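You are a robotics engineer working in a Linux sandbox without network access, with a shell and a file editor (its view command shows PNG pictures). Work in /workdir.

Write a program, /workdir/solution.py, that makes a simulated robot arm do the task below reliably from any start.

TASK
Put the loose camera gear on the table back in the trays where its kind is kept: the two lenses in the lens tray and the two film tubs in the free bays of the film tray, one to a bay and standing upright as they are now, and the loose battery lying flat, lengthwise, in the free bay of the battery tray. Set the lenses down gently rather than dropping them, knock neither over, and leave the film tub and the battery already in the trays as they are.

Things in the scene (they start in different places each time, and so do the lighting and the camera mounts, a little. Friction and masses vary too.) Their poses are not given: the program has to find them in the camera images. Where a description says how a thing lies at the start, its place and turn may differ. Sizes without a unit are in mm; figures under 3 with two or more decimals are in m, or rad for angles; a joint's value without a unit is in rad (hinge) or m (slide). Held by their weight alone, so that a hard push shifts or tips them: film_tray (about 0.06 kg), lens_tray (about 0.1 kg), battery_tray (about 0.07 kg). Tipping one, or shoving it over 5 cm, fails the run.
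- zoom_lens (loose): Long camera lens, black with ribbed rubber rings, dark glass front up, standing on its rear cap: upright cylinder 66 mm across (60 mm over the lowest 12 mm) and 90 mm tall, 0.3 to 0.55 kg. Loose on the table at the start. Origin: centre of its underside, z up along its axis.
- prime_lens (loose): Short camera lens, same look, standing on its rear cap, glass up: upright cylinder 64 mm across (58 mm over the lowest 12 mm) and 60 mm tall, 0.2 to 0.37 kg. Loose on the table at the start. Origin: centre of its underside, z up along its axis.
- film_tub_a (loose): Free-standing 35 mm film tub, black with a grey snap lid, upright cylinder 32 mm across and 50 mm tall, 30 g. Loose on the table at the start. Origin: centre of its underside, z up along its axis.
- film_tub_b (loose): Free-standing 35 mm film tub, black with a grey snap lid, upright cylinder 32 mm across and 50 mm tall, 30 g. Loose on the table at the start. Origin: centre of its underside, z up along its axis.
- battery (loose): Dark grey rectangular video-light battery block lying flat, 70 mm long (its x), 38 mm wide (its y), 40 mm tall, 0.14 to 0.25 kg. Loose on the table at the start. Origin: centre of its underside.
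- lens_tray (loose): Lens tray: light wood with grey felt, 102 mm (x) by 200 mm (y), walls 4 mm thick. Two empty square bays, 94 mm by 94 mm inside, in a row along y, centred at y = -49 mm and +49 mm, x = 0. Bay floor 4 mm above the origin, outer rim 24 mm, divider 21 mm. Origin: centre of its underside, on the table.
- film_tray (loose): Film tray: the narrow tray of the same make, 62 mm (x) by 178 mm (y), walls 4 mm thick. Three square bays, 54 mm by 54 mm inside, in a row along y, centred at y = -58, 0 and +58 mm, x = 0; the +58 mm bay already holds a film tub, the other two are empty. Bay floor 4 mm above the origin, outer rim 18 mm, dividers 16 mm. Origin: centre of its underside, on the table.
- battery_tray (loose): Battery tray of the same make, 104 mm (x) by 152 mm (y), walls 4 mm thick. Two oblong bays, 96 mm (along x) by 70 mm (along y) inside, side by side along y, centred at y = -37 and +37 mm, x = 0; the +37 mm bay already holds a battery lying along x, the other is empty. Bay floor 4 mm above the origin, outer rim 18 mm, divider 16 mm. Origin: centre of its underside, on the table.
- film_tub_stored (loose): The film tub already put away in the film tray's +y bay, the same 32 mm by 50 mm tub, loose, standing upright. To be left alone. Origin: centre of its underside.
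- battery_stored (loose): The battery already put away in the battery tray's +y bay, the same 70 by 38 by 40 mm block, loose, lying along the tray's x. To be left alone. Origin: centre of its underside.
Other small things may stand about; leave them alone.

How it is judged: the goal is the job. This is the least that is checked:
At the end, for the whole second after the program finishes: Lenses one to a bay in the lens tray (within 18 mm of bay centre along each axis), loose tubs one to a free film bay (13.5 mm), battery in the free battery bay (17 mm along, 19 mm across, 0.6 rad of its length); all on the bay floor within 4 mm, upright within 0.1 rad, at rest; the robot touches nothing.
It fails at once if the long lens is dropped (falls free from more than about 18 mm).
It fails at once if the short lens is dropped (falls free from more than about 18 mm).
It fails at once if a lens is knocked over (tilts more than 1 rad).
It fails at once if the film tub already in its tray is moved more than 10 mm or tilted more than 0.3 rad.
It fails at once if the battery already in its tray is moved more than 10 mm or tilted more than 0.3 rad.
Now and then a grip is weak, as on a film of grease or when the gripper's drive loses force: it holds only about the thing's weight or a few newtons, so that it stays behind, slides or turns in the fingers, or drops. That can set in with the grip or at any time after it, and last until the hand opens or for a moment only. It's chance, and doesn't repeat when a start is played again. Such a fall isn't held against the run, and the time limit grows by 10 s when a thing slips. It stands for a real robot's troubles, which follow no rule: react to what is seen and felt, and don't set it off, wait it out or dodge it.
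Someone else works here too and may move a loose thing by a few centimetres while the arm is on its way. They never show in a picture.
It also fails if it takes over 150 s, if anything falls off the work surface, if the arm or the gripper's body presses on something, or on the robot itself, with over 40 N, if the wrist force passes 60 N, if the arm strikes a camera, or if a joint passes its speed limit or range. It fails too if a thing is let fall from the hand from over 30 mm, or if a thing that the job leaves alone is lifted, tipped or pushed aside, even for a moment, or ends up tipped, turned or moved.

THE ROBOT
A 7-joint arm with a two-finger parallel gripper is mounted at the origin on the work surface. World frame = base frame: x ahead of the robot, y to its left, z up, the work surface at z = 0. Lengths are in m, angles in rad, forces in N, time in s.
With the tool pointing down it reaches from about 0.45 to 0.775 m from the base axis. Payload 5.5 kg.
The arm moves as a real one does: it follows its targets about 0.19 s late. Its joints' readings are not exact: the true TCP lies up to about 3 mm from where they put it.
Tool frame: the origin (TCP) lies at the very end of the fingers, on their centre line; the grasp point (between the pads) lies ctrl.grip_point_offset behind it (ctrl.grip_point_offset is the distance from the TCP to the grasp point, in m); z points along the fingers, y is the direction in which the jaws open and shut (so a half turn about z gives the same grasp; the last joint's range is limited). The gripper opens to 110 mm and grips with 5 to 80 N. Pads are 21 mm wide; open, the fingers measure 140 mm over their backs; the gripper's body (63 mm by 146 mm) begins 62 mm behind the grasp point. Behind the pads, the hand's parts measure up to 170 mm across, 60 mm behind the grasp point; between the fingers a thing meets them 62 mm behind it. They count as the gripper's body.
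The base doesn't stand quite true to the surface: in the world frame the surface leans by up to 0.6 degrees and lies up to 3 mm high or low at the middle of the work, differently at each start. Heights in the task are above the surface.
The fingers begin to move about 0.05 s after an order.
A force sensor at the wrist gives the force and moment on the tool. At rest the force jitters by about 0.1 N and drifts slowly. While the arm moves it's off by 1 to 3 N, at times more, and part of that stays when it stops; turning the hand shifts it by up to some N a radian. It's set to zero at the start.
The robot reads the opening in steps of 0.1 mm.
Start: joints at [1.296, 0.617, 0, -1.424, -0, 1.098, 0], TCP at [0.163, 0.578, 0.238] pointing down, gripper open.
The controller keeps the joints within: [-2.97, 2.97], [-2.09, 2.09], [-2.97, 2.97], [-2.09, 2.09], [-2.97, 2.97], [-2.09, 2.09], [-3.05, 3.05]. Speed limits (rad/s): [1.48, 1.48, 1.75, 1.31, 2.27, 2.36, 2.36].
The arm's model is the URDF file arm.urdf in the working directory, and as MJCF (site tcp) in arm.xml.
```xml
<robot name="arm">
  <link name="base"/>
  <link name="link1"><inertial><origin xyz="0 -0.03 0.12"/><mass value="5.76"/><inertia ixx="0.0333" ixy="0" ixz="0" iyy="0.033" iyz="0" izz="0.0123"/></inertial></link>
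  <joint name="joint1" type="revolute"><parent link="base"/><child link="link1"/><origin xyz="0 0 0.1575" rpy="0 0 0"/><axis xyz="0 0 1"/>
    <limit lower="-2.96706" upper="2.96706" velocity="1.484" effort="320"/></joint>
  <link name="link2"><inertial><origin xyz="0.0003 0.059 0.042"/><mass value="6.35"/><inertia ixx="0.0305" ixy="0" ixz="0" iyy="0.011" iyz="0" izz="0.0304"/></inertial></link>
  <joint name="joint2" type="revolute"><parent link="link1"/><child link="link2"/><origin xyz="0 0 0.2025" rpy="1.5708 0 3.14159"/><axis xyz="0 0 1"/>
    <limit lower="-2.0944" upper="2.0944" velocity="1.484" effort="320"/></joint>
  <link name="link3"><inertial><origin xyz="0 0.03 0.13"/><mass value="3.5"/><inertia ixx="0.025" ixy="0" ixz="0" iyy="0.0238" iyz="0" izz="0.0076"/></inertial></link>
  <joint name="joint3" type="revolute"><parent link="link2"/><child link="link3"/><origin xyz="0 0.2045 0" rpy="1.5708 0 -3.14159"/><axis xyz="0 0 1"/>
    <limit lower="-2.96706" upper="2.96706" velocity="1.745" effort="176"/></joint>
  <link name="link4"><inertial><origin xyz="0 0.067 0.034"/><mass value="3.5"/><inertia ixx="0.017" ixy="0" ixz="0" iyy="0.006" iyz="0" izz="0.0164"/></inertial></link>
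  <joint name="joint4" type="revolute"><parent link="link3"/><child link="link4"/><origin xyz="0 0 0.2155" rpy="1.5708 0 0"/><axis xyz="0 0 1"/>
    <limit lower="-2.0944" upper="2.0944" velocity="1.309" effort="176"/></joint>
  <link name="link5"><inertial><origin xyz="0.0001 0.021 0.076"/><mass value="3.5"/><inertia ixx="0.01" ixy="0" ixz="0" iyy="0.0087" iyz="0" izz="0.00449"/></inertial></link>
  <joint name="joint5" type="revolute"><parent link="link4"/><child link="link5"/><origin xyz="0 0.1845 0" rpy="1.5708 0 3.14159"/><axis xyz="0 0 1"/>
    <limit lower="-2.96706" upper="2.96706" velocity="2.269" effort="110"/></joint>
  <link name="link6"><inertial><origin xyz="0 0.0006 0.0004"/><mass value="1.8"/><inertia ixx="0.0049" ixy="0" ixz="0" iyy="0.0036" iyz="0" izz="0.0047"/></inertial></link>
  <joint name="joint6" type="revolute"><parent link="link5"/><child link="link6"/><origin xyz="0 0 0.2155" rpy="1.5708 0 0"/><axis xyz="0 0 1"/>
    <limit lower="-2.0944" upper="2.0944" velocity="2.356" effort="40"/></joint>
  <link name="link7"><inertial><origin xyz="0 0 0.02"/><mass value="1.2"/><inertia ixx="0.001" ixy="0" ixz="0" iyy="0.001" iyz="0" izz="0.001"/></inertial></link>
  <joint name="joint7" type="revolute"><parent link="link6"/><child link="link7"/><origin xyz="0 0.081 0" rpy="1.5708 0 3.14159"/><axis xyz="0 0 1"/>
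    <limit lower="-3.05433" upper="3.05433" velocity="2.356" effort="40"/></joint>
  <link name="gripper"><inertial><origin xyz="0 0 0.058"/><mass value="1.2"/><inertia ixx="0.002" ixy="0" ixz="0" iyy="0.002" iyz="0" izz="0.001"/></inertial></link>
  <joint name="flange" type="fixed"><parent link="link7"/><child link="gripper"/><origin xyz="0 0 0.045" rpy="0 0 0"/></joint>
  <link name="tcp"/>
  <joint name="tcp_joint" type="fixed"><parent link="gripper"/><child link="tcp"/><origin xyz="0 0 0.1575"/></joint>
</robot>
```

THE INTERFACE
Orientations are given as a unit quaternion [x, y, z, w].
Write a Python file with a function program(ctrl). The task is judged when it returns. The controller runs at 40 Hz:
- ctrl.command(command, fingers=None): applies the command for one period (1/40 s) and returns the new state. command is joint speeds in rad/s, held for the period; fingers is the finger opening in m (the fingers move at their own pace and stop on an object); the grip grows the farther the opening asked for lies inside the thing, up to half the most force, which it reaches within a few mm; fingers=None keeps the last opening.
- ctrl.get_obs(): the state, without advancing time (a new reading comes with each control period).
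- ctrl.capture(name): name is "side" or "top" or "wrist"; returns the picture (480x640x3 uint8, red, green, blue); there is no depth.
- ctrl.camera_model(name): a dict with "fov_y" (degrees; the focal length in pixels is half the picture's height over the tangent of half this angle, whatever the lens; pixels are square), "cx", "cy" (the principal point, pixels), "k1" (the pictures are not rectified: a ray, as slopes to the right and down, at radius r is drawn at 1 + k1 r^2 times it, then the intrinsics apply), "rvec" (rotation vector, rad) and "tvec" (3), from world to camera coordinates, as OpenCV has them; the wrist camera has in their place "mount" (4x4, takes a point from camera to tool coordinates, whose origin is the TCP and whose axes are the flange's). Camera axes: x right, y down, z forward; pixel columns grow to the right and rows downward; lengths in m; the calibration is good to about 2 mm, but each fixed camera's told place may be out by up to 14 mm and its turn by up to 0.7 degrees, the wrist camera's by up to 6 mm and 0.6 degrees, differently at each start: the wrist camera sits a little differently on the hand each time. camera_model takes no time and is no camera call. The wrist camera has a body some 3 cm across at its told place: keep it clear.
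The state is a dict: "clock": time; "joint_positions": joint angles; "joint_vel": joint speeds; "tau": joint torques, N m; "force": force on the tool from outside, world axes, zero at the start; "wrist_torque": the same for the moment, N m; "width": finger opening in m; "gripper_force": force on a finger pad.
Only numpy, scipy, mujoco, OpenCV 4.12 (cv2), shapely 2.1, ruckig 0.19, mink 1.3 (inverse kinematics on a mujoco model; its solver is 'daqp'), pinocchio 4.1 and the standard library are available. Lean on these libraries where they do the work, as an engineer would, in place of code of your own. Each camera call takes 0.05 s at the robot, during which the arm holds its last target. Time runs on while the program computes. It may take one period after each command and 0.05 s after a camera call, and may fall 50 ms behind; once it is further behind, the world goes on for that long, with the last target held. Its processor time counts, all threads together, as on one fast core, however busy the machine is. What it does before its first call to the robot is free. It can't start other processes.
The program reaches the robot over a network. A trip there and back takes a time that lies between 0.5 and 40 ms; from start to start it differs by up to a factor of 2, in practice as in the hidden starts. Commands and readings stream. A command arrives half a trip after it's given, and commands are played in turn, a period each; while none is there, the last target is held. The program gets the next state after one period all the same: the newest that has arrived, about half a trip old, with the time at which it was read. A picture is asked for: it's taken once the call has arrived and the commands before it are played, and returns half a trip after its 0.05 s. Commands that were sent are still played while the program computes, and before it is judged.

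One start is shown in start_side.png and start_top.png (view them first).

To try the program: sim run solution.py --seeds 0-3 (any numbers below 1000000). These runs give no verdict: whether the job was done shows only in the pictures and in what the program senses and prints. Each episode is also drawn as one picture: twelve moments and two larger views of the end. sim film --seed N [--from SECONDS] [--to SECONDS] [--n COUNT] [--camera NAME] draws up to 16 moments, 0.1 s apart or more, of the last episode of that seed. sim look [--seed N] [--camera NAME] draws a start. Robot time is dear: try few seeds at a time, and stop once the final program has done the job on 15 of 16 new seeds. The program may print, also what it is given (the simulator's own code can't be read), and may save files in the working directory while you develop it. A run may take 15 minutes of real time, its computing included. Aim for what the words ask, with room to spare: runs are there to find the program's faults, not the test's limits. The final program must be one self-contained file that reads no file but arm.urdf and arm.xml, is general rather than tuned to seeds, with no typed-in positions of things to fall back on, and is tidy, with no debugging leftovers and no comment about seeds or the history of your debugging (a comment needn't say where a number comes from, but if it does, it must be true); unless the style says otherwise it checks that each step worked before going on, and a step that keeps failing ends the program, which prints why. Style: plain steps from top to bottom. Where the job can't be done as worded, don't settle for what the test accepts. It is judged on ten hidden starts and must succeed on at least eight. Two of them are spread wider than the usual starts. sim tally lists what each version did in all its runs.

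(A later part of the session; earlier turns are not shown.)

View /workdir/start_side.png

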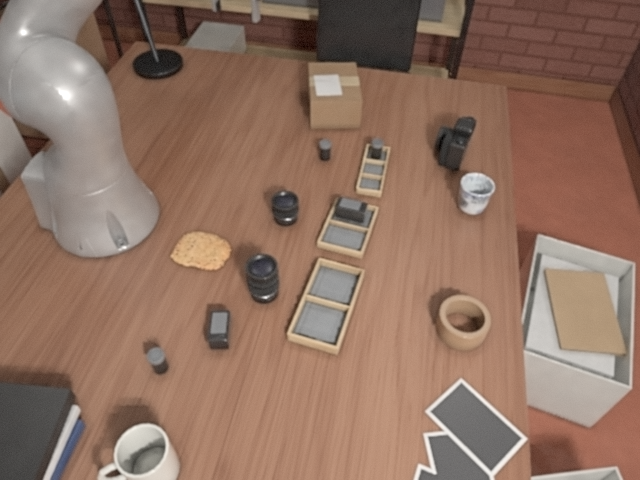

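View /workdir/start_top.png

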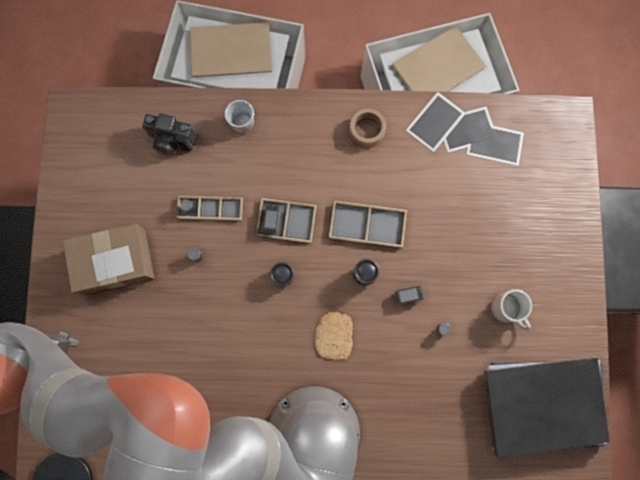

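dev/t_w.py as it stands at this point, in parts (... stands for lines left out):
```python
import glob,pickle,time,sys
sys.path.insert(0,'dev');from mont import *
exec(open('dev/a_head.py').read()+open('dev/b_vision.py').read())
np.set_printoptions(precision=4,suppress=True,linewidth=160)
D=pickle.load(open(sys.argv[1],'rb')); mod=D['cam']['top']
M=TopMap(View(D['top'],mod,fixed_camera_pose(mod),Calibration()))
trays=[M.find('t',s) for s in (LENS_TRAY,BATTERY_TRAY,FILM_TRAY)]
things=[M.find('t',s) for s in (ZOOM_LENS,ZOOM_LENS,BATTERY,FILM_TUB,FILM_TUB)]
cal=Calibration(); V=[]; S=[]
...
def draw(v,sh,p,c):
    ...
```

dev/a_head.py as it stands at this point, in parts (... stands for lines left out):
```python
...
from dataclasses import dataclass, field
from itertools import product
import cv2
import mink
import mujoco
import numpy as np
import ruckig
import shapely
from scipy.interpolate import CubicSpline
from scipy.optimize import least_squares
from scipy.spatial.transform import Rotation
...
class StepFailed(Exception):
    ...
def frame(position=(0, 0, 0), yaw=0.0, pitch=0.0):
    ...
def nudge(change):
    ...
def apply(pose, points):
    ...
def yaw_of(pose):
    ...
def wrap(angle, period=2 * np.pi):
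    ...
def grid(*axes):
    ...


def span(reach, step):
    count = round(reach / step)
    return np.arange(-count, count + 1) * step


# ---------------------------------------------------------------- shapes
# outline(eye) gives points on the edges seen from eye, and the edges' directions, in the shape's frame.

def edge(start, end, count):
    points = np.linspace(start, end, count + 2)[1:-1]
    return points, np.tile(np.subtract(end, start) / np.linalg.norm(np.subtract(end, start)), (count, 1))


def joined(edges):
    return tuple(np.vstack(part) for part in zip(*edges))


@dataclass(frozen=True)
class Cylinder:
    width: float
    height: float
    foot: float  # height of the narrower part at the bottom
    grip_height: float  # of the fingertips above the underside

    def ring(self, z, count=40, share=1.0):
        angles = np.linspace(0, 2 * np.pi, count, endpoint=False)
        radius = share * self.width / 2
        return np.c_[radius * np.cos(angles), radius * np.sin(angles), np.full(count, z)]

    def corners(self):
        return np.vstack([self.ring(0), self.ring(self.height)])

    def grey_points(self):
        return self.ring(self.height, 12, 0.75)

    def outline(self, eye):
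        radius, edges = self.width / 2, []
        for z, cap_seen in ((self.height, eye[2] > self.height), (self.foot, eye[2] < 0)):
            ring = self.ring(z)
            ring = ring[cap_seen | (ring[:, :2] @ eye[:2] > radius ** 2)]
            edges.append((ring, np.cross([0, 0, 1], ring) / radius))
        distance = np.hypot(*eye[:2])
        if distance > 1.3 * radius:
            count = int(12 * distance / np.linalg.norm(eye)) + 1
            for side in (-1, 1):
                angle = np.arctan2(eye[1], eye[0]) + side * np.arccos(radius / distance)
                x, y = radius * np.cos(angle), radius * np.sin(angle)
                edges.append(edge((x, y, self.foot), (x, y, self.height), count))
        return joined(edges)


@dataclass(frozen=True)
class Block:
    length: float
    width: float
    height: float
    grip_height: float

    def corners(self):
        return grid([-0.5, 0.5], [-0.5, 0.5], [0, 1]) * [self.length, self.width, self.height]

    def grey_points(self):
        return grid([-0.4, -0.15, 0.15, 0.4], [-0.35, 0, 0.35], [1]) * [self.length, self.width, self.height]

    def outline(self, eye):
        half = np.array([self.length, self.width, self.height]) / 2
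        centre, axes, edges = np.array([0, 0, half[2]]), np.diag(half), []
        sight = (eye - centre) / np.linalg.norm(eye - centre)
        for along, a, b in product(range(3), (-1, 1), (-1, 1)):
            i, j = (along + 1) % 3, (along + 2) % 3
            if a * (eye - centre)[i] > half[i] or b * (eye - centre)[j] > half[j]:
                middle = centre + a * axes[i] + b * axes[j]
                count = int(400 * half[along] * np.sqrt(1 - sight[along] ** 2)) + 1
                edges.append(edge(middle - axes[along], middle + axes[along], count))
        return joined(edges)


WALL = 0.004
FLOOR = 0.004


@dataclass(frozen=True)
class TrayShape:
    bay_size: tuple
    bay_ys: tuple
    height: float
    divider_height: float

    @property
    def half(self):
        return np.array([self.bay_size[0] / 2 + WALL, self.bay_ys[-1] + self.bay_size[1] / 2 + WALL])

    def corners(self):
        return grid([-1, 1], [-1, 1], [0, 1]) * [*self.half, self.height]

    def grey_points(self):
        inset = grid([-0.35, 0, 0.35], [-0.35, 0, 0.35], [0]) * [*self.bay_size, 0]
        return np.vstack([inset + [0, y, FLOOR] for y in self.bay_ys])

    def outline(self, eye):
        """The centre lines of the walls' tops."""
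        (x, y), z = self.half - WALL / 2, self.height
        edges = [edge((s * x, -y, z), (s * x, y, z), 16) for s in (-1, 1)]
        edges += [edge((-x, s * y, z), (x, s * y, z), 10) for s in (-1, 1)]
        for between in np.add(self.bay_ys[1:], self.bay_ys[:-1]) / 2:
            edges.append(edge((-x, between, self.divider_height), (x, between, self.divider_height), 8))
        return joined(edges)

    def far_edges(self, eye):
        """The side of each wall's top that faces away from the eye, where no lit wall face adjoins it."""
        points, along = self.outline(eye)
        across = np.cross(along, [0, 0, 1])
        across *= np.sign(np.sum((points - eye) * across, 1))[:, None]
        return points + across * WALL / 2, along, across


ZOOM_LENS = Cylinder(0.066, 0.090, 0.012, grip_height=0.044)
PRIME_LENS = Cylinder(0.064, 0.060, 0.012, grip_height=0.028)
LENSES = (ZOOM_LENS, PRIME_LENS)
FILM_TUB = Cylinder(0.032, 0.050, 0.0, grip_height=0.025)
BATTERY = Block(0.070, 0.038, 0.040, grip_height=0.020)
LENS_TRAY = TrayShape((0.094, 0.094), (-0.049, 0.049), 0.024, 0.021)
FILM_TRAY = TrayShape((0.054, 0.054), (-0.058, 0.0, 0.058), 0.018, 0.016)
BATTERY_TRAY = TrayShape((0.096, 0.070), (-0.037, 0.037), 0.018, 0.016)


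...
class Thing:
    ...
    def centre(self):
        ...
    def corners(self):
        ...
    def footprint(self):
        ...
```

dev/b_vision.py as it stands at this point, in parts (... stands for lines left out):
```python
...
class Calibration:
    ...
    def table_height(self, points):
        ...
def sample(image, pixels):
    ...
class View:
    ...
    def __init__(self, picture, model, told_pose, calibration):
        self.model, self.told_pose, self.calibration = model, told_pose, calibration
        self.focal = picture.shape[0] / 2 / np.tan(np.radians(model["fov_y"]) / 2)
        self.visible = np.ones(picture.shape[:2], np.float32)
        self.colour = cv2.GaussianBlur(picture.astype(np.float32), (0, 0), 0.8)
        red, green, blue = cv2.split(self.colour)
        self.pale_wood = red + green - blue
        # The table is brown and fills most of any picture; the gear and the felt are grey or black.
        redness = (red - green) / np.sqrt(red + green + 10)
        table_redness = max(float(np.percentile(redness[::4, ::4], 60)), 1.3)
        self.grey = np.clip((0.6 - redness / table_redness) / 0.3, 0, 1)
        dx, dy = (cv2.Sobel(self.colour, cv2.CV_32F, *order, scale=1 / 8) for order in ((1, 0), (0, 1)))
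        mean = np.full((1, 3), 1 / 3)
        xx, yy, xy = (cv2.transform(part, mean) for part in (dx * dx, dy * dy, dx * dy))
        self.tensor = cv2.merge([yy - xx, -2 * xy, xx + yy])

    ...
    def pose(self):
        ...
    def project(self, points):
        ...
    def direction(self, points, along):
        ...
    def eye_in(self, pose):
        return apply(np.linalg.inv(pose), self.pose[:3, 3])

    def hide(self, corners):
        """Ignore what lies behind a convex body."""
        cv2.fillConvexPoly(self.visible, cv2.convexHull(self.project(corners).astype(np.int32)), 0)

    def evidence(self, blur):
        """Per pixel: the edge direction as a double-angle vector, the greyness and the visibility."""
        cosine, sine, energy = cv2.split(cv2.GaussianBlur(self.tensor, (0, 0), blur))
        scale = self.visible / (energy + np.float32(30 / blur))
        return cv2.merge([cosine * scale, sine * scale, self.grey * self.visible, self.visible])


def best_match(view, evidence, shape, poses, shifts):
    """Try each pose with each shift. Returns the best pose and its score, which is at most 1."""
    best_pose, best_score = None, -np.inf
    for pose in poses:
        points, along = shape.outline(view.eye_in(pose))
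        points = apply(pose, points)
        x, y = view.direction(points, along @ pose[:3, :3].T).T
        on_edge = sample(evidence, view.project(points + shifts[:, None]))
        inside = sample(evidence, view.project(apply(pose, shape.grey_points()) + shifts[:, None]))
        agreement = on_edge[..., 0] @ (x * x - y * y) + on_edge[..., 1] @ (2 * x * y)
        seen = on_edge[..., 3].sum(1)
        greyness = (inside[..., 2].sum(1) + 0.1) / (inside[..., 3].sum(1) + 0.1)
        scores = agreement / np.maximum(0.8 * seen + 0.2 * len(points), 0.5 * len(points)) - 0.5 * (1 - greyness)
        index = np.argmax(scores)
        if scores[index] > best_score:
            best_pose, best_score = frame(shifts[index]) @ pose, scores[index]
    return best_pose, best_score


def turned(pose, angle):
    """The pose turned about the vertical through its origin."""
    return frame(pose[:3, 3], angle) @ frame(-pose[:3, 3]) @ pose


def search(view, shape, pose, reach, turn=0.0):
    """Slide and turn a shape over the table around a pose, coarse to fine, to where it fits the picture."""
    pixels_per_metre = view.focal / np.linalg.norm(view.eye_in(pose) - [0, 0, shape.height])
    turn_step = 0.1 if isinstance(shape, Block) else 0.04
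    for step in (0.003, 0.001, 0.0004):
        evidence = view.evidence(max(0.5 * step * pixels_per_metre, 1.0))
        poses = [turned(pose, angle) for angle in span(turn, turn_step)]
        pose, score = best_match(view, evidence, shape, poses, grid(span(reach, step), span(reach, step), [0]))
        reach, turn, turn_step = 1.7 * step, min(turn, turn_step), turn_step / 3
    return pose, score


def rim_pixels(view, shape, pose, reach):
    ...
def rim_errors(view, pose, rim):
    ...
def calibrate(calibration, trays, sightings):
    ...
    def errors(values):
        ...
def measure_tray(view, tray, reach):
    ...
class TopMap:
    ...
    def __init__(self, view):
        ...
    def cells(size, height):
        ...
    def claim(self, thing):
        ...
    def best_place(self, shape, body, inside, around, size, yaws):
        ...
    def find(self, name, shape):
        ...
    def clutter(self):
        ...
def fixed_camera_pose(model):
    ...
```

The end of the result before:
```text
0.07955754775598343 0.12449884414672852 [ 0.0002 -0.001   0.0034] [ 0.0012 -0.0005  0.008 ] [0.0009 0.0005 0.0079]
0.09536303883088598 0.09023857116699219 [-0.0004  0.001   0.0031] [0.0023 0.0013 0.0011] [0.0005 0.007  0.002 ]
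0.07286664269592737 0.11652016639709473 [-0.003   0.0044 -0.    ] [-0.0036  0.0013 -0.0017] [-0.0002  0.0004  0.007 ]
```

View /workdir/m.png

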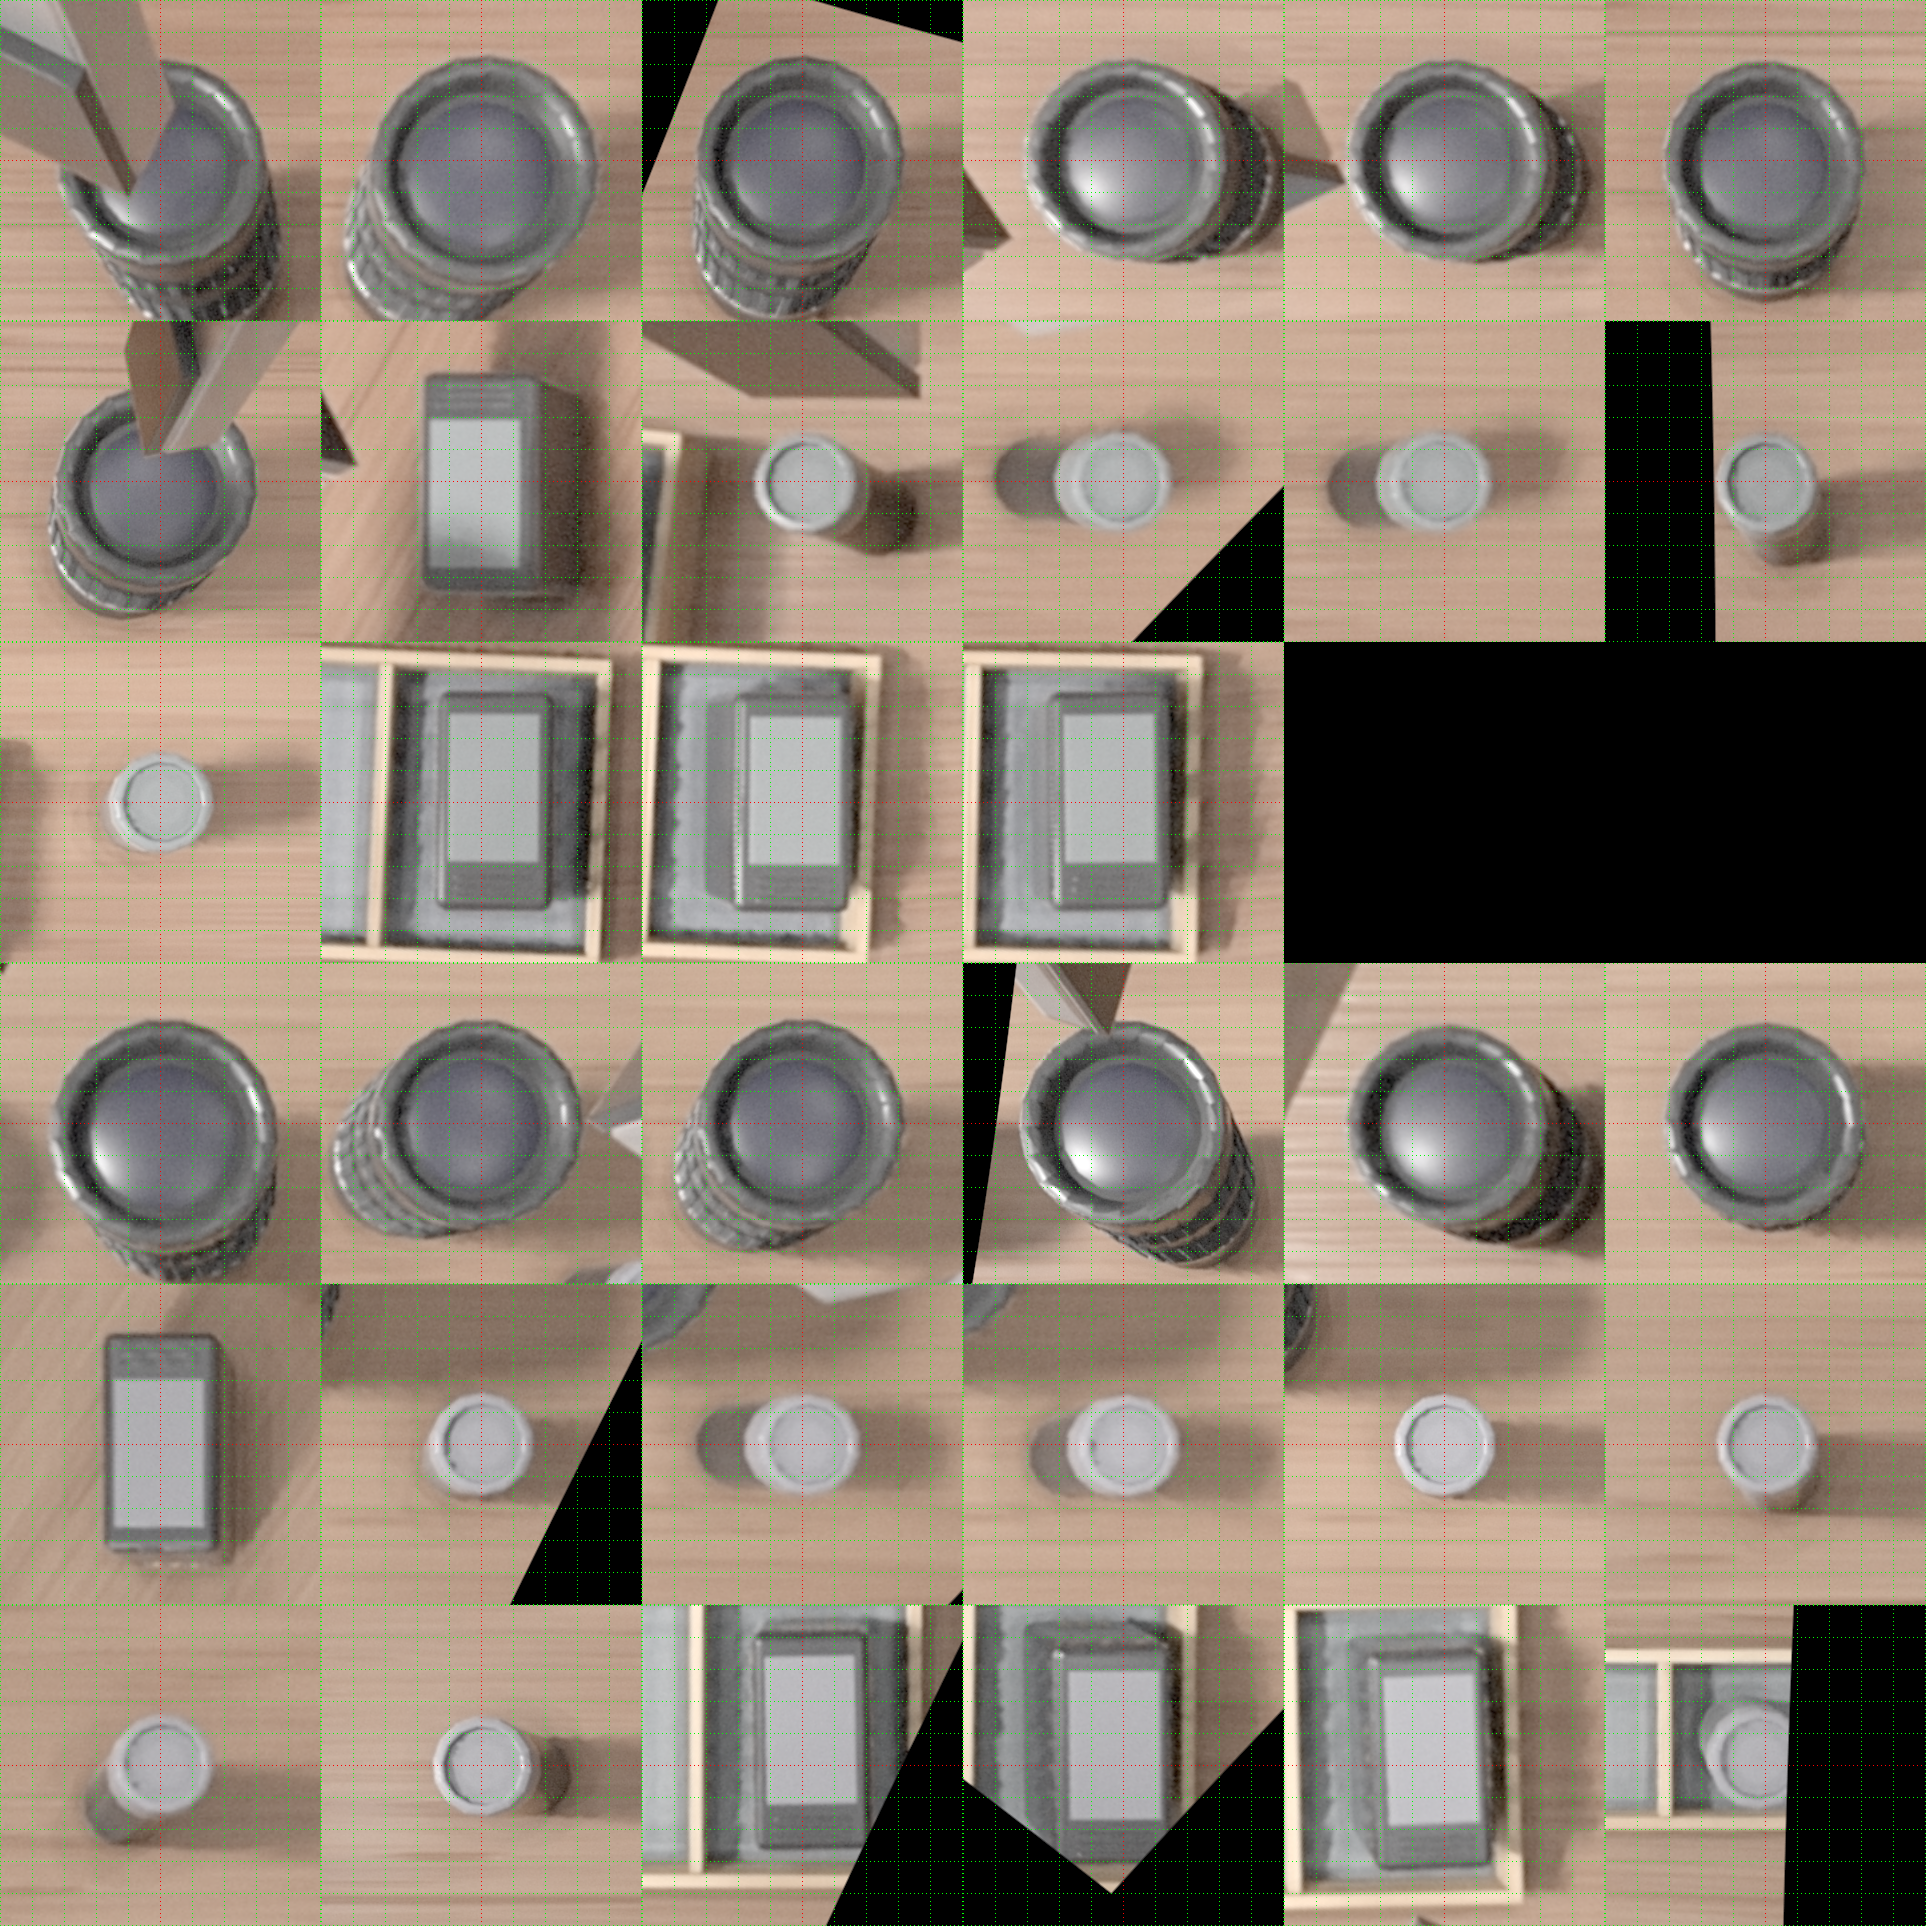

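```bash
cd /workdir; python - <<'E'
s=open('dev/a_head.py').read()
a=s.index('# ---------------------------------------------------------------- shapes'); b=s.index('WALL = 0.004')
s=s[:a]+'''# ---------------------------------------------------------------- shapes
# Each shape says, in its own frame, how it looks from an eye: outline() gives points on its edges with
# the edges' directions, grey_points() lie on colourless parts, and tones() gives lighter and darker points.

BEVEL = 0.001


def edge(start, end, count):
    points = np.linspace(start, end, count + 2)[1:-1]
    return points, np.tile(np.subtract(end, start) / np.linalg.norm(np.subtract(end, start)), (count, 1))


def ring(radius, z, count):
    angles = np.linspace(0, 2 * np.pi, count, endpoint=False)
    cosine, sine = np.cos(angles), np.sin(angles)
    return np.c_[radius * cosine, radius * sine, np.full(count, z)], np.c_[-sine, cosine, np.zeros(count)]


def rectangle(centre, half_x, half_y, count_x, count_y):
    x, y = np.array([half_x, 0, 0]), np.array([0, half_y, 0])
    return joined([edge(centre + s * y - x, centre + s * y + x, count_x) for s in (-1, 1)]
                  + [edge(centre + s * x - y, centre + s * x + y, count_y) for s in (-1, 1)])


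def joined(edges):
    return tuple(np.vstack(part) for part in zip(*edges))


@dataclass(frozen=True)
class Cylinder:
    width: float
    height: float
    foot: float  # height of the narrower part at the bottom
    grip_height: float  # of the fingertips above the underside

    def corners(self):
        return np.vstack([ring(self.width / 2, z, 20)[0] for z in (0, self.height)])

    def grey_points(self):
        return ring(0.35 * self.width, self.height, 12)[0]

    def outline(self, eye):
        radius, edges = self.width / 2 - BEVEL, []
        for z, count, cap_seen in ((self.height, 48, eye[2] > self.height), (self.foot, 32, eye[2] < 0)):
            points, along = ring(radius, z, count)
            seen = cap_seen | (points[:, :2] @ eye[:2] > radius ** 2)
            edges.append((points[seen], along[seen]))
        distance = np.hypot(*eye[:2])
        if distance > 1.3 * radius:
            count = int(12 * distance / np.linalg.norm(eye)) + 1
            for side in (-1, 1):
                angle = np.arctan2(eye[1], eye[0]) + side * np.arccos(radius / distance)
                x, y = radius * np.cos(angle), radius * np.sin(angle)
                edges.append(edge((x, y, self.foot), (x, y, self.height), count))
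        return joined(edges)


class Lens(Cylinder):
    def tones(self, eye):
        """The front rim is darker than what lies around it."""
        return tuple(ring(self.width / 2 + step, self.height, 24)[0] for step in (0.002, -0.004))


class Tub(Cylinder):
    def outline(self, eye):
        """The lid also has a round recess."""
        recess = [ring(0.012, self.height, 24)] if eye[2] > self.height else []
        return joined([super().outline(eye)] + recess)

    def tones(self, eye):
        """The lid is lighter than the side."""
        facing = np.append(eye[:2], 0) / np.hypot(*eye[:2]) * (self.width / 2 - 2 * BEVEL)
        side = [apply(frame((0, 0, z), turn), facing) for z in (0.012, 0.024) for turn in (-0.6, 0, 0.6)]
        return self.grey_points(), np.array(side)


@dataclass(frozen=True)
class Battery:
    length: float
    width: float
    height: float
    grip_height: float

    def corners(self):
        return grid([-0.5, 0.5], [-0.5, 0.5], [0, 1]) * [self.length, self.width, self.height]

    def label(self, margin):
        """The border of the pale label, which lies a little off centre on the top."""
        return rectangle(np.array([0.0035, 0, self.height]), 0.0232 + margin, 0.0145 + margin, 12, 8)

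    def grey_points(self):
        return self.label(-0.003)[0][::3]

    def tones(self, eye):
        return self.label(-0.0025)[0][::2], self.label(0.002)[0][::2]

    def outline(self, eye):
        half = np.array([self.length / 2 - BEVEL, self.width / 2 - BEVEL, self.height / 2])
        centre, axes = np.array([0, 0, half[2]]), np.diag(half)
        sight = (eye - centre) / np.linalg.norm(eye - centre)
        edges = [self.label(0)] if eye[2] > self.height else []
        for along, a, b in product(range(3), (-1, 1), (-1, 1)):
            i, j = (along + 1) % 3, (along + 2) % 3
            if a * (eye - centre)[i] > half[i] or b * (eye - centre)[j] > half[j]:
                middle = centre + a * axes[i] + b * axes[j]
                count = int(300 * half[along] * np.sqrt(1 - sight[along] ** 2)) + 1
                edges.append(edge(middle - axes[along], middle + axes[along], count))
        return joined(edges)


'''+s[b:]
s=s.replace('''    def outline(self, eye):
        """The centre lines''','''    def tones(self, eye):
        return self.outline(eye)[0][::3], self.grey_points()

    def outline(self, eye):
        """The centre lines''')
s=s.replace('''        (x, y), z = self.half - WALL / 2, self.height
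        edges = [edge((s * x, -y, z), (s * x, y, z), 16) for s in (-1, 1)]
        edges += [edge((-x, s * y, z), (x, s * y, z), 10) for s in (-1, 1)]
''','''        x, y = self.half - WALL / 2
        edges = [rectangle(np.array([0, 0, self.height]), x, y, 12, 24)]
''').replace('self.divider_height), 8))','self.divider_height), 12))')
s=s.replace('_LENS = Cylinder','_LENS = Lens').replace('TUB = Cylinder','TUB = Tub').replace('= Block(','= Battery(')
open('dev/a_head.py','w').write(s)
s=open('dev/b_vision.py').read()
s=s.replace('isinstance(shape, Block)','shape is BATTERY')
s=s.replace('''        self.pale_wood = red + green - blue
''','''        self.pale_wood = red + green - blue
        self.tone = np.log(green + 10)
''')
a=s.index('    def evidence'); b=s.index('def turned')
s=s[:a]+'''    def evidence(self, blur):
        """Two maps: edge directions as double-angle vectors, and greyness and tone. Both end in visibility."""
        cosine, sine, energy = cv2.split(cv2.GaussianBlur(self.tensor, (0, 0), blur))
        scale = self.visible / (energy + np.float32(30 / blur))
        return (cv2.merge([cosine * scale, sine * scale, self.visible]),
                cv2.merge([self.grey * self.visible, self.tone * self.visible, self.visible]))


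def best_match(view, evidence, shape, poses, shifts):
    """Try each pose with each shift. Returns the best pose and its score, which is at most 1."""
    edges, surfaces = evidence

    def under(image, pose, points):
        return sample(image, view.project(apply(pose, points) + shifts[:, None]))

    def mean_under(pose, points):
        sums = under(surfaces, pose, points).sum(1)
        return sums[:, :2].T / (sums[:, 2] + 1e-6), sums[:, 2] > 1

    best_pose, best_score = None, -np.inf
    for pose in poses:
        eye = view.eye_in(pose)
        points, along = shape.outline(eye)
        x, y = view.direction(apply(pose, points), along @ pose[:3, :3].T).T
        on_edge = under(edges, pose, points)
        seen = np.maximum(0.8 * on_edge[..., 2].sum(1) + 0.2 * len(points), 0.5 * len(points))
        agreement = (on_edge[..., 0] @ (x * x - y * y) + on_edge[..., 1] @ (2 * x * y)) / seen
        (greyness, _), grey_seen = mean_under(pose, shape.grey_points())
        ((_, light), light_seen), ((_, dark), dark_seen) = (mean_under(pose, part) for part in shape.tones(eye))
        contrast = np.tanh((light - dark) / 0.5) * light_seen * dark_seen
        scores = 0.75 * agreement + 0.25 * contrast - 0.5 * (1 - greyness) * grey_seen
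        index = np.argmax(scores)
        if scores[index] > best_score:
            best_pose, best_score = frame(shifts[index]) @ pose, scores[index]
    return best_pose, best_score


'''+s[b:]
s=s.replace('''        poses = [turned(pose, angle) for angle in span(turn, turn_step)]
''','''        poses = [turned(pose, angle + end) for angle in span(turn, turn_step) for end in ends]
''').replace('''    for step in (0.003, 0.001, 0.0004):''','''    ends = (0, np.pi) if shape is BATTERY else (0,)
    for step in (0.003, 0.001, 0.0004):''').replace('''min(turn, turn_step), turn_step / 3''','''min(turn, turn_step), turn_step / 3''').replace("turn_step = 0.1 if","turn_step = 0.12 if")
s=s.replace("reach, turn, turn_step = 1.7 * step, min(turn, turn_step), turn_step / 3","reach, turn, turn_step, ends = 1.7 * step, min(turn, turn_step), turn_step / 3, (0,)")
open('dev/b_vision.py','w').write(s)
E
for f in 35099 76067 74546; do OMP_NUM_THREADS=1 python dev/t_w.py data/s_$f.pkl m.png | grep -v '^tray' | tail -n +9 | paste - - ; done
```

```text
7 [0.051 0.1  ] 0.72 [-0.0066  0.002 ] 0.06	8 [0.051 0.1  ] 0.7 [-0.0054  0.0006] 0.06
8 [0.031 0.089] 0.75 [-0.006   0.0044] 0.06	0.06638984049432031 0.11270761489868164 [ 0.0004 -0.0011  0.0034] [ 0.0011 -0.0009  0.0082] [0.0009 0.     0.0078]
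0 0 0.09 [467.1 203.8] 0.0 0.38 0.02	0 0 0.06 [459.1 185.6] 0.0 0.59 0.02
0 1 0.09 [465.1 195. ] 0.0 0.36 0.02	0 1 0.06 [459.9 187. ] 0.0 0.53 0.02
0 7 0.09 [475.9 182. ] 0.0 0.33 0.02	0 7 0.06 [458.5 180.6] 0.0 0.53 0.02
0 8 0.09 [463.3 175.6] 0.0 0.22 0.02	0 8 0.06 [457.1 180.4] 0.0 0.53 0.02
1 3 0.09 [ 407.  -255.1] 0.0 0.42 0.02	1 3 0.06 [ 393.6 -266.5] 0.0 0.35 0.02
1 4 0.09 [ 406.  -256.5] 0.0 0.55 0.02	1 4 0.06 [ 396.6 -249.9] 0.0 0.54 0.02
1 5 0.09 [ 406.4 -256.5] 0.0 0.55 0.02	1 5 0.06 [ 394.6 -252.5] 0.0 0.49 0.02
2 4 0.04 [ 330.4 -388.4] -1.077 0.65 0.09	4 2 0.05 [ 527.1 -108.6] 0.0 0.77 0.02
4 4 0.05 [ 526.5 -111.4] 0.0 0.6 0.02	4 5 0.05 [ 526.5 -109.6] 0.0 0.56 0.02
4 6 0.05 [ 528.5 -109. ] 0.0 0.59 0.02	4 9 0.05 [ 527.5 -112. ] 0.0 0.4 0.02
5 3 0.04 [ 556.4114 -284.3976] -0.152 0.33 0.04	5 4 0.04 [ 551.8114 -306.5976] -0.112 0.44 0.04
5 5 0.04 [ 554.2114 -294.9976] -0.139 0.34 0.04	6 3 0.04 [ 547.4907 -210.4622] 3.069 0.76 0.04
6 4 0.04 [ 547.6907 -210.4622] 3.056 0.76 0.05	6 5 0.04 [ 547.4907 -211.0622] 3.056 0.7 0.04
7 0 0.05 [545.8943 307.2917] -0.138 0.19 0.01	7 1 0.05 [532.2943 306.6917] -0.138 0.28 0.01
7 7 0.05 [555.6943 283.2917] -0.138 0.38 0.01	
0 3 0.09 [ 464.1 -222.9] 0.0 0.56 0.02	0 3 0.06 [ 452.9 -228.5] 0.0 0.61 0.02
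0 4 0.09 [ 463.5 -223.5] 0.0 0.58 0.02	0 4 0.06 [ 454.5 -215.1] 0.0 0.55 0.02
0 5 0.09 [ 464.1 -223.5] 0.0 0.53 0.02	0 5 0.06 [ 452.9 -218.5] 0.0 0.54 0.02
0 9 0.09 [ 464.5 -222.5] 0.0 0.5 0.02	0 9 0.06 [ 454.3 -234.1] 0.0 0.54 0.02
1 3 0.09 [ 463.1 -360. ] 0.0 0.33 0.02	1 3 0.06 [ 457.1 -372.4] 0.0 0.5 0.02
1 4 0.09 [ 463.9 -358.6] 0.0 0.36 0.02	1 4 0.06 [ 461.5 -363.4] 0.0 0.54 0.02
2 0 0.04 [390.  392.9] -0.973 0.71 0.1	3 3 0.05 [ 522.5 -148.4] 0.0 0.5 0.02
3 4 0.05 [ 521.9 -146. ] 0.0 0.62 0.02	3 5 0.05 [ 522.5 -145.6] 0.0 0.63 0.02
3 9 0.05 [ 523.1 -145.4] 0.0 0.55 0.02	4 2 0.05 [538.6  38.1] 0.0 0.67 0.02
4 6 0.05 [538.6  37.9] 0.0 0.6 0.02	4 8 0.05 [537.   38.1] 0.0 0.69 0.02
5 3 0.04 [ 651.2589 -273.7153] -0.029 0.26 0.05	5 5 0.04 [ 650.6589 -282.7153] -0.015 0.29 0.05
6 3 0.04 [ 642.6279 -202.1199] -3.13 0.77 0.05	6 4 0.04 [ 642.6279 -201.7199] -3.13 0.71 0.05
6 5 0.04 [ 642.4279 -202.1199] -3.117 0.69 0.05	7 2 0.05 [655.8075  15.3284] 0.043 0.25 0.02
7 6 0.05 [655.0075  -3.4716] 0.043 0.38 0.02	8 2 0.05 [662.9758 113.8192] 0.043 0.55 0.02
8 6 0.05 [664.1758 116.2192] 0.043 0.51 0.02	
0.068707439127862 0.09020638465881348 [-0.0032  0.0051  0.0003] [-0.0017  0.0019 -0.0015] [-0.0001  0.0001  0.0069]	0 3 0.09 [ 504.9 -190.5] 0.0 0.61 0.02
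0 3 0.06 [ 495.9 -189.5] 0.0 0.66 0.02	0 4 0.09 [ 502.5 -189.1] 0.0 0.47 0.02
0 4 0.06 [ 502.9 -179.1] 0.0 0.53 0.02	0 5 0.09 [ 504.1 -190.5] 0.0 0.57 0.02
0 5 0.06 [ 500.9 -181.5] 0.0 0.6 0.02	0 9 0.09 [ 504.9 -189.1] 0.0 0.62 0.02
0 9 0.06 [ 497.9 -196.9] 0.0 0.68 0.02	1 0 0.09 [483.1 248.6] 0.0 0.36 0.02
1 0 0.06 [479.5 237. ] 0.0 0.54 0.02	1 1 0.09 [482.5 246. ] 0.0 0.31 0.02
1 1 0.06 [479.1 237. ] 0.0 0.53 0.02	1 7 0.09 [496.5 228. ] 0.0 0.32 0.02
1 7 0.06 [479.1 233.6] 0.0 0.54 0.02	1 8 0.09 [494.1 210.4] 0.0 0.23 0.02
1 8 0.06 [478.5 231. ] 0.0 0.49 0.02	2 3 0.04 [ 411.4 -367.4] 1.3 0.5 0.1
2 4 0.04 [ 411.4 -366.6] -1.842 0.68 0.1	3 4 0.05 [ 509.6 -101.1] 0.0 0.56 0.02
3 5 0.05 [511.  -99.1] 0.0 0.59 0.02	3 6 0.05 [511.2 -97.1] 0.0 0.68 0.02
3 9 0.05 [511.  -97.9] 0.0 0.53 0.02	4 0 0.05 [410.6 193.9] 0.0 0.73 0.02
4 1 0.05 [411.  193.5] 0.0 0.7 0.02	4 7 0.05 [411.6 191.5] 0.0 0.7 0.02
5 2 0.04 [620.2813 -58.868 ] 3.007 0.35 0.05	5 6 0.04 [622.8813 -72.468 ] 3.02 0.31 0.05
6 2 0.04 [641.2269   5.4606] 2.993 0.71 0.05	6 6 0.04 [640.8269   5.4606] 2.993 0.66 0.05
7 0 0.05 [583.0142 223.5941] -0.111 0.14 0.02	7 1 0.05 [584.0142 223.5941] -0.111 0.29 0.02
7 7 0.05 [603.0142 195.5941] -0.111 0.3 0.02	8 1 0.05 [610.8391 322.2829] -0.111 0.61 0.02
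8 7 0.05 [611.8391 322.2829] -0.111 0.56 0.02
```

```bash
cd /workdir; python - <<'E'
s=open('dev/a_head.py').read()
s=s.replace('''        """The front rim is darker than what lies around it."""
        return tuple(ring(self.width / 2 + step, self.height, 24)[0] for step in (0.002, -0.004))
''','''        """A lens is darker than what lies around its silhouette."""
        outside, inside = (ring(self.width / 2 + step, self.height, 32)[0] for step in (0.002, -0.004))
        near_side = outside[:, :2] @ eye[:2] > (self.width / 2) ** 2
        outside[near_side, 2] = inside[near_side, 2] = self.foot
        return outside, inside
''')
s=s.replace('''    foot: float  # height of the narrower part at the bottom
''','''    foot: float  # height of the narrower part at the bottom
    collar: float  # depth of the lid or front ring
''')
s=s.replace('''            seen = cap_seen | (points[:, :2] @ eye[:2] > radius ** 2)
            edges.append((points[seen], along[seen]))
''','''            near_side = points[:, :2] @ eye[:2] > radius ** 2
            if z == self.height:
                points[near_side, 2] -= self.collar
            edges.append((points[cap_seen | near_side], along[cap_seen | near_side]))
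''')
s=s.replace('0.090, 0.012,','0.090, 0.012, 0.004,').replace('0.060, 0.012,','0.060, 0.012, 0.004,').replace('0.050, 0.0,','0.050, 0.0, 0.007,')
open('dev/a_head.py','w').write(s)
s=open('dev/b_vision.py').read()
s=s.replace('''def best_match(view, evidence, shape, poses, shifts):
    """Try each pose with each shift. Returns the best pose and its score, which is at most 1."""''','''def best_match(view, evidence, shape, poses, shifts, fine=False):
    """Try each pose with each shift. Returns the best pose and its score, which is at most 1.

    Surfaces tell what a thing is and edges tell where it is, so a fine match goes mostly by the edges.
    """''')
s=s.replace('''    best_pose, best_score = None, -np.inf
    for pose in poses:''','''    best_pose, best_score, best_rank = None, None, -np.inf
    for pose in poses:''')
s=s.replace('''        index = np.argmax(scores)
        if scores[index] > best_score:
            best_pose, best_score = frame(shifts[index]) @ pose, scores[index]
''','''        ranks = scores + 2 * fine * agreement
        index = np.argmax(ranks)
        if ranks[index] > best_rank:
            best_pose, best_score, best_rank = frame(shifts[index]) @ pose, scores[index], ranks[index]
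''')
s=s.replace('''        pose, score = best_match(view, evidence, shape, poses, grid(span(reach, step), span(reach, step), [0]))
''','''        shifts = grid(span(reach, step), span(reach, step), [0])
        pose, score = best_match(view, evidence, shape, poses, shifts, fine=step < 0.003)
''')
open('dev/b_vision.py','w').write(s)
E
for f in 35099 76067 74546; do OMP_NUM_THREADS=1 python dev/t_w.py data/s_$f.pkl m.png | grep -v '^tray' | grep -E '^[0-9] [0-9] 0'| paste - - ; done
```

```text
0 0 0.09 [467.5 203. ] 0.0 0.33 0.02	0 0 0.06 [458.9 183.4] 0.0 0.68 0.02
0 1 0.09 [458.5 180.6] 0.0 0.33 0.02	0 1 0.06 [458.5 182. ] 0.0 0.64 0.02
0 7 0.09 [478.5 182.6] 0.0 0.28 0.02	0 7 0.06 [458.7 179.6] 0.0 0.57 0.02
0 8 0.09 [456.3 180.8] 0.0 0.16 0.02	0 8 0.06 [459.7 179. ] 0.0 0.49 0.02
1 3 0.09 [ 406.6 -255.9] 0.0 0.47 0.02	1 3 0.06 [ 401.4 -254.7] 0.0 0.41 0.02
1 4 0.09 [ 406.6 -257.5] 0.0 0.53 0.02	1 4 0.06 [ 393.6 -248.1] 0.0 0.44 0.02
1 5 0.09 [ 406.4 -256.9] 0.0 0.54 0.02	1 5 0.06 [ 389.4 -251.7] 0.0 0.41 0.02
2 4 0.04 [ 330.  -388.4] -1.077 0.65 0.1	4 2 0.05 [ 526.1 -110.6] 0.0 0.71 0.02
4 4 0.05 [ 526.5 -112.4] 0.0 0.63 0.02	4 5 0.05 [ 526.9 -111.4] 0.0 0.59 0.02
4 6 0.05 [ 526.5 -111. ] 0.0 0.55 0.02	4 9 0.05 [ 527.1 -111. ] 0.0 0.37 0.02
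5 3 0.04 [ 556.4243 -283.9715] -0.139 0.33 0.05	5 4 0.04 [ 551.8243 -306.1715] -0.125 0.44 0.04
5 5 0.04 [ 554.2243 -294.3715] -0.125 0.34 0.04	6 3 0.04 [ 547.5038 -210.8362] 3.069 0.76 0.04
6 4 0.04 [ 547.5038 -210.6362] 3.056 0.76 0.04	6 5 0.04 [ 547.5038 -211.0362] 3.056 0.71 0.04
7 0 0.05 [548.2833 308.8969] -0.138 0.17 0.01	7 1 0.05 [531.8833 306.6969] -0.138 0.28 0.01
7 7 0.05 [557.2833 287.6969] -0.138 0.37 0.01	
0 3 0.09 [ 466.1 -222.9] 0.0 0.61 0.02	0 3 0.06 [ 451.5 -228.1] 0.0 0.57 0.02
0 4 0.09 [ 464.1 -224.5] 0.0 0.49 0.02	0 4 0.06 [ 454.3 -214.9] 0.0 0.51 0.02
0 5 0.09 [ 465.5 -224.1] 0.0 0.54 0.03	0 5 0.06 [ 455.5 -214.5] 0.0 0.47 0.02
0 9 0.09 [ 463.5 -223.5] 0.0 0.58 0.02	0 9 0.06 [ 455.9 -232.9] 0.0 0.52 0.02
1 3 0.09 [ 459.9 -364.6] 0.0 0.49 0.03	1 3 0.06 [ 458.1 -368.4] 0.0 0.58 0.02
1 4 0.09 [ 463.9 -358.6] 0.0 0.32 0.02	1 4 0.06 [ 458.9 -367. ] 0.0 0.55 0.02
2 0 0.04 [390.  392.9] -0.973 0.71 0.1	3 3 0.05 [ 522.5 -147.4] 0.0 0.48 0.02
3 4 0.05 [ 521.9 -147.6] 0.0 0.65 0.02	3 5 0.05 [ 521.9 -147.6] 0.0 0.66 0.02
3 9 0.05 [ 521.5 -147. ] 0.0 0.45 0.02	4 2 0.05 [537.4  37.1] 0.0 0.64 0.02
4 6 0.05 [537.4  36.5] 0.0 0.61 0.02	4 8 0.05 [536.6  37.1] 0.0 0.65 0.02
5 3 0.04 [ 650.8472 -273.3361] -0.015 0.25 0.05	5 5 0.04 [ 649.8472 -282.3361] -0.015 0.29 0.05
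6 3 0.04 [ 642.6166 -202.1407] -3.13 0.77 0.04	6 4 0.04 [ 642.6166 -202.1407] -3.104 0.7 0.04
6 5 0.04 [ 642.4166 -202.1407] -3.117 0.69 0.04	7 2 0.05 [651.9802  14.9206] 0.043 0.24 0.01
7 6 0.05 [655.3802   0.5206] 0.043 0.35 0.01	8 2 0.05 [663.7743 114.4125] 0.043 0.55 0.01
8 6 0.05 [663.3743 114.2125] 0.043 0.55 0.02	
0 3 0.09 [ 504.5 -191.1] 0.0 0.62 0.02	0 3 0.06 [ 495.5 -187.5] 0.0 0.65 0.02
0 4 0.09 [ 503.5 -191.9] 0.0 0.43 0.02	0 4 0.06 [ 506.1 -185.9] 0.0 0.4 0.02
0 5 0.09 [ 503.5 -191.5] 0.0 0.6 0.02	0 5 0.06 [ 497.9 -177.5] 0.0 0.52 0.02
0 9 0.09 [ 504.5 -189.9] 0.0 0.67 0.02	0 9 0.06 [ 497.5 -196.9] 0.0 0.63 0.02
1 0 0.09 [484.1 249. ] 0.0 0.3 0.02	1 0 0.06 [478.9 234. ] 0.0 0.6 0.02
1 1 0.09 [476.5 241.4] 0.0 0.26 0.02	1 1 0.06 [477.5 231.6] 0.0 0.5 0.02
1 7 0.09 [496.1 229. ] 0.0 0.3 0.02	1 7 0.06 [478.5 232.6] 0.0 0.57 0.02
1 8 0.09 [493.7 216.8] 0.0 0.17 0.02	1 8 0.06 [478.9 231. ] 0.0 0.53 0.02
2 3 0.04 [ 411.  -368.4] 1.313 0.49 0.1	2 4 0.04 [ 411.  -366.6] -1.842 0.67 0.1
3 4 0.05 [ 509.  -100.9] 0.0 0.58 0.02	3 5 0.05 [509.  -99.9] 0.0 0.59 0.02
3 6 0.05 [509.  -97.9] 0.0 0.66 0.02	3 9 0.05 [509.  -98.9] 0.0 0.51 0.02
4 0 0.05 [410.6 194.9] 0.0 0.68 0.02	4 1 0.05 [409.4 191.9] 0.0 0.66 0.02
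4 7 0.05 [409.  191.5] 0.0 0.64 0.02	5 2 0.04 [620.2653 -58.4709] 3.006 0.35 0.05
5 6 0.04 [623.2653 -72.0709] 3.046 0.31 0.04	6 2 0.04 [641.2522   5.4521] 2.993 0.71 0.04
6 6 0.04 [640.8522   5.4521] 2.993 0.66 0.04	7 0 0.05 [582.9842 221.9389] -0.111 0.15 0.01
7 1 0.05 [583.9842 223.5389] -0.111 0.31 0.01	7 7 0.05 [602.9842 194.9389] -0.111 0.28 0.01
8 1 0.05 [610.4344 320.825 ] -0.111 0.61 0.01	8 7 0.05 [610.2344 320.425 ] -0.111 0.58 0.01
```

```bash
cd /workdir; python - <<'E'
s=open('dev/a_head.py').read()
s=s.replace('''        return self.grey_points(), np.array(side)''','''        return self.grey_points()[::2], np.array(side)''')
s=s.replace('''        return self.outline(eye)[0][::3], self.grey_points()
''','''        """The rim is lighter than the felt inside it."""
        return tuple(rectangle(np.array([0, 0, self.height]), *(self.half - inset), 5, 8)[0]
                     for inset in (WALL / 2, 3 * WALL))
''').replace('gives lighter and darker points.','gives pairs of a lighter and\n# a darker point.')
s=s.replace('''        for z, count, cap_seen in ((self.height, 48, eye[2] > self.height), (self.foot, 32, eye[2] < 0)):
            points, along = ring(radius, z, count)
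''','''        for z, count, cap_seen in ((self.height, 48, eye[2] > self.height), (self.foot, 32, eye[2] < 0)):
            points, along = ring(radius, z, count)
''')
open('dev/a_head.py','w').write(s)
s=open('dev/b_vision.py').read()
s=s.replace('''    def mean_under(pose, points):
        sums = under(surfaces, pose, points).sum(1)
        return sums[:, :2].T / (sums[:, 2] + 1e-6), sums[:, 2] > 1

''','')
a=s.index('        (greyness, _), grey_seen'); b=s.index('        ranks =')
s=s[:a]+'''        on_grey = under(surfaces, pose, shape.grey_points()).sum(1)
        colourful = (on_grey[:, 2] - on_grey[:, 0]) / (on_grey[:, 2] + 0.5)
        light, dark = (under(surfaces, pose, part) for part in shape.tones(eye))
        pair_seen = light[..., 2] * dark[..., 2] > 0.99
        contrast = np.sum(np.tanh((light - dark)[..., 1] / 0.3) * pair_seen, 1) / (pair_seen.sum(1) + 1)
        scores = 0.7 * agreement + 0.3 * contrast - 0.5 * colourful
'''+s[b:]
open('dev/b_vision.py','w').write(s)
s=open('dev/t_w.py').read()
s=s[:s.index('def draw')]+'''
from dataclasses import replace
for t in things[:2]:
  for foot in (.012,.008,.005,.002):
    r={}
    for sh in LENSES:
        r[sh]=np.array([[*(lambda a:(*a[0][:2,3]*1e3,a[1]))(search(v,replace(sh,foot=foot),t.pose,.03))] for v in V if sample(v.visible,v.project(t.corners())).mean()>.6])
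    sh=min(r,key=lambda k:r[k][:,:2].std(0).sum())
    print(foot,sh.height,r[sh][:,:2].std(0).round(1),[r[k][:,2].round(2) for k in r])
'''
open('dev/t_l.py','w').write(s)
E
for f in 35099 76067 74546; do OMP_NUM_THREADS=1 python dev/t_l.py data/s_$f.pkl | tail -8; done
```

```text
0.012 0.06 [0.4 1.8] [array([0.32, 0.34, 0.33, 0.23]), array([0.7 , 0.66, 0.59, 0.5 ])]
0.008 0.06 [0.4 0.2] [array([0.32, 0.32, 0.28, 0.17]), array([0.68, 0.64, 0.61, 0.52])]
0.005 0.06 [0.2 0.2] [array([0.31, 0.33, 0.28, 0.18]), array([0.69, 0.66, 0.61, 0.53])]
0.002 0.06 [0.2 0.4] [array([0.31, 0.33, 0.29, 0.2 ]), array([0.68, 0.65, 0.61, 0.53])]
0.012 0.09 [0.  0.7] [array([0.48, 0.52, 0.54]), array([0.44, 0.42, 0.4 ])]
0.008 0.09 [0.1 0.6] [array([0.54, 0.56, 0.56]), array([0.45, 0.39, 0.39])]
0.005 0.09 [0.2 0.6] [array([0.57, 0.58, 0.57]), array([0.46, 0.41, 0.34])]
0.002 0.09 [0.2 0.5] [array([0.6 , 0.58, 0.58]), array([0.47, 0.42, 0.36])]
0.012 0.09 [0.7 0.8] [array([0.64, 0.46, 0.52, 0.55]), array([0.49, 0.36, 0.32, 0.45])]
0.008 0.09 [0.7 0.8] [array([0.63, 0.5 , 0.53, 0.57]), array([0.46, 0.37, 0.33, 0.45])]
0.005 0.09 [0.9 0.6] [array([0.63, 0.51, 0.53, 0.59]), array([0.46, 0.38, 0.35, 0.44])]
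0.002 0.09 [1.  0.7] [array([0.63, 0.51, 0.52, 0.6 ]), array([0.46, 0.36, 0.35, 0.45])]
0.012 0.06 [1.3 2. ] [array([0.51, 0.33]), array([0.65, 0.57])]
0.008 0.06 [0.2 0. ] [array([0.51, 0.32]), array([0.65, 0.56])]
0.005 0.06 [0.2 0.4] [array([0.51, 0.32]), array([0.67, 0.57])]
0.002 0.06 [0.  0.5] [array([0.5 , 0.32]), array([0.68, 0.56])]
0.012 0.09 [0.4 0.8] [array([0.63, 0.42, 0.6 , 0.71]), array([0.66, 0.39, 0.48, 0.53])]
0.008 0.09 [0.4 0.7] [array([0.63, 0.44, 0.6 , 0.7 ]), array([0.64, 0.39, 0.46, 0.52])]
0.005 0.09 [0.5 0.6] [array([0.63, 0.44, 0.59, 0.69]), array([0.65, 0.39, 0.43, 0.51])]
0.002 0.09 [0.5 0.5] [array([0.63, 0.43, 0.58, 0.69]), array([0.64, 0.39, 0.42, 0.51])]
0.012 0.06 [0.3 1.1] [array([0.29, 0.28, 0.28, 0.15]), array([0.62, 0.52, 0.59, 0.55])]
0.008 0.06 [0.5 0.5] [array([0.29, 0.28, 0.27, 0.15]), array([0.58, 0.48, 0.59, 0.55])]
0.005 0.06 [0.4 0.5] [array([0.29, 0.28, 0.28, 0.15]), array([0.58, 0.48, 0.59, 0.54])]
0.002 0.06 [0.4 0.6] [array([0.28, 0.27, 0.27, 0.15]), array([0.56, 0.48, 0.58, 0.53])]
```

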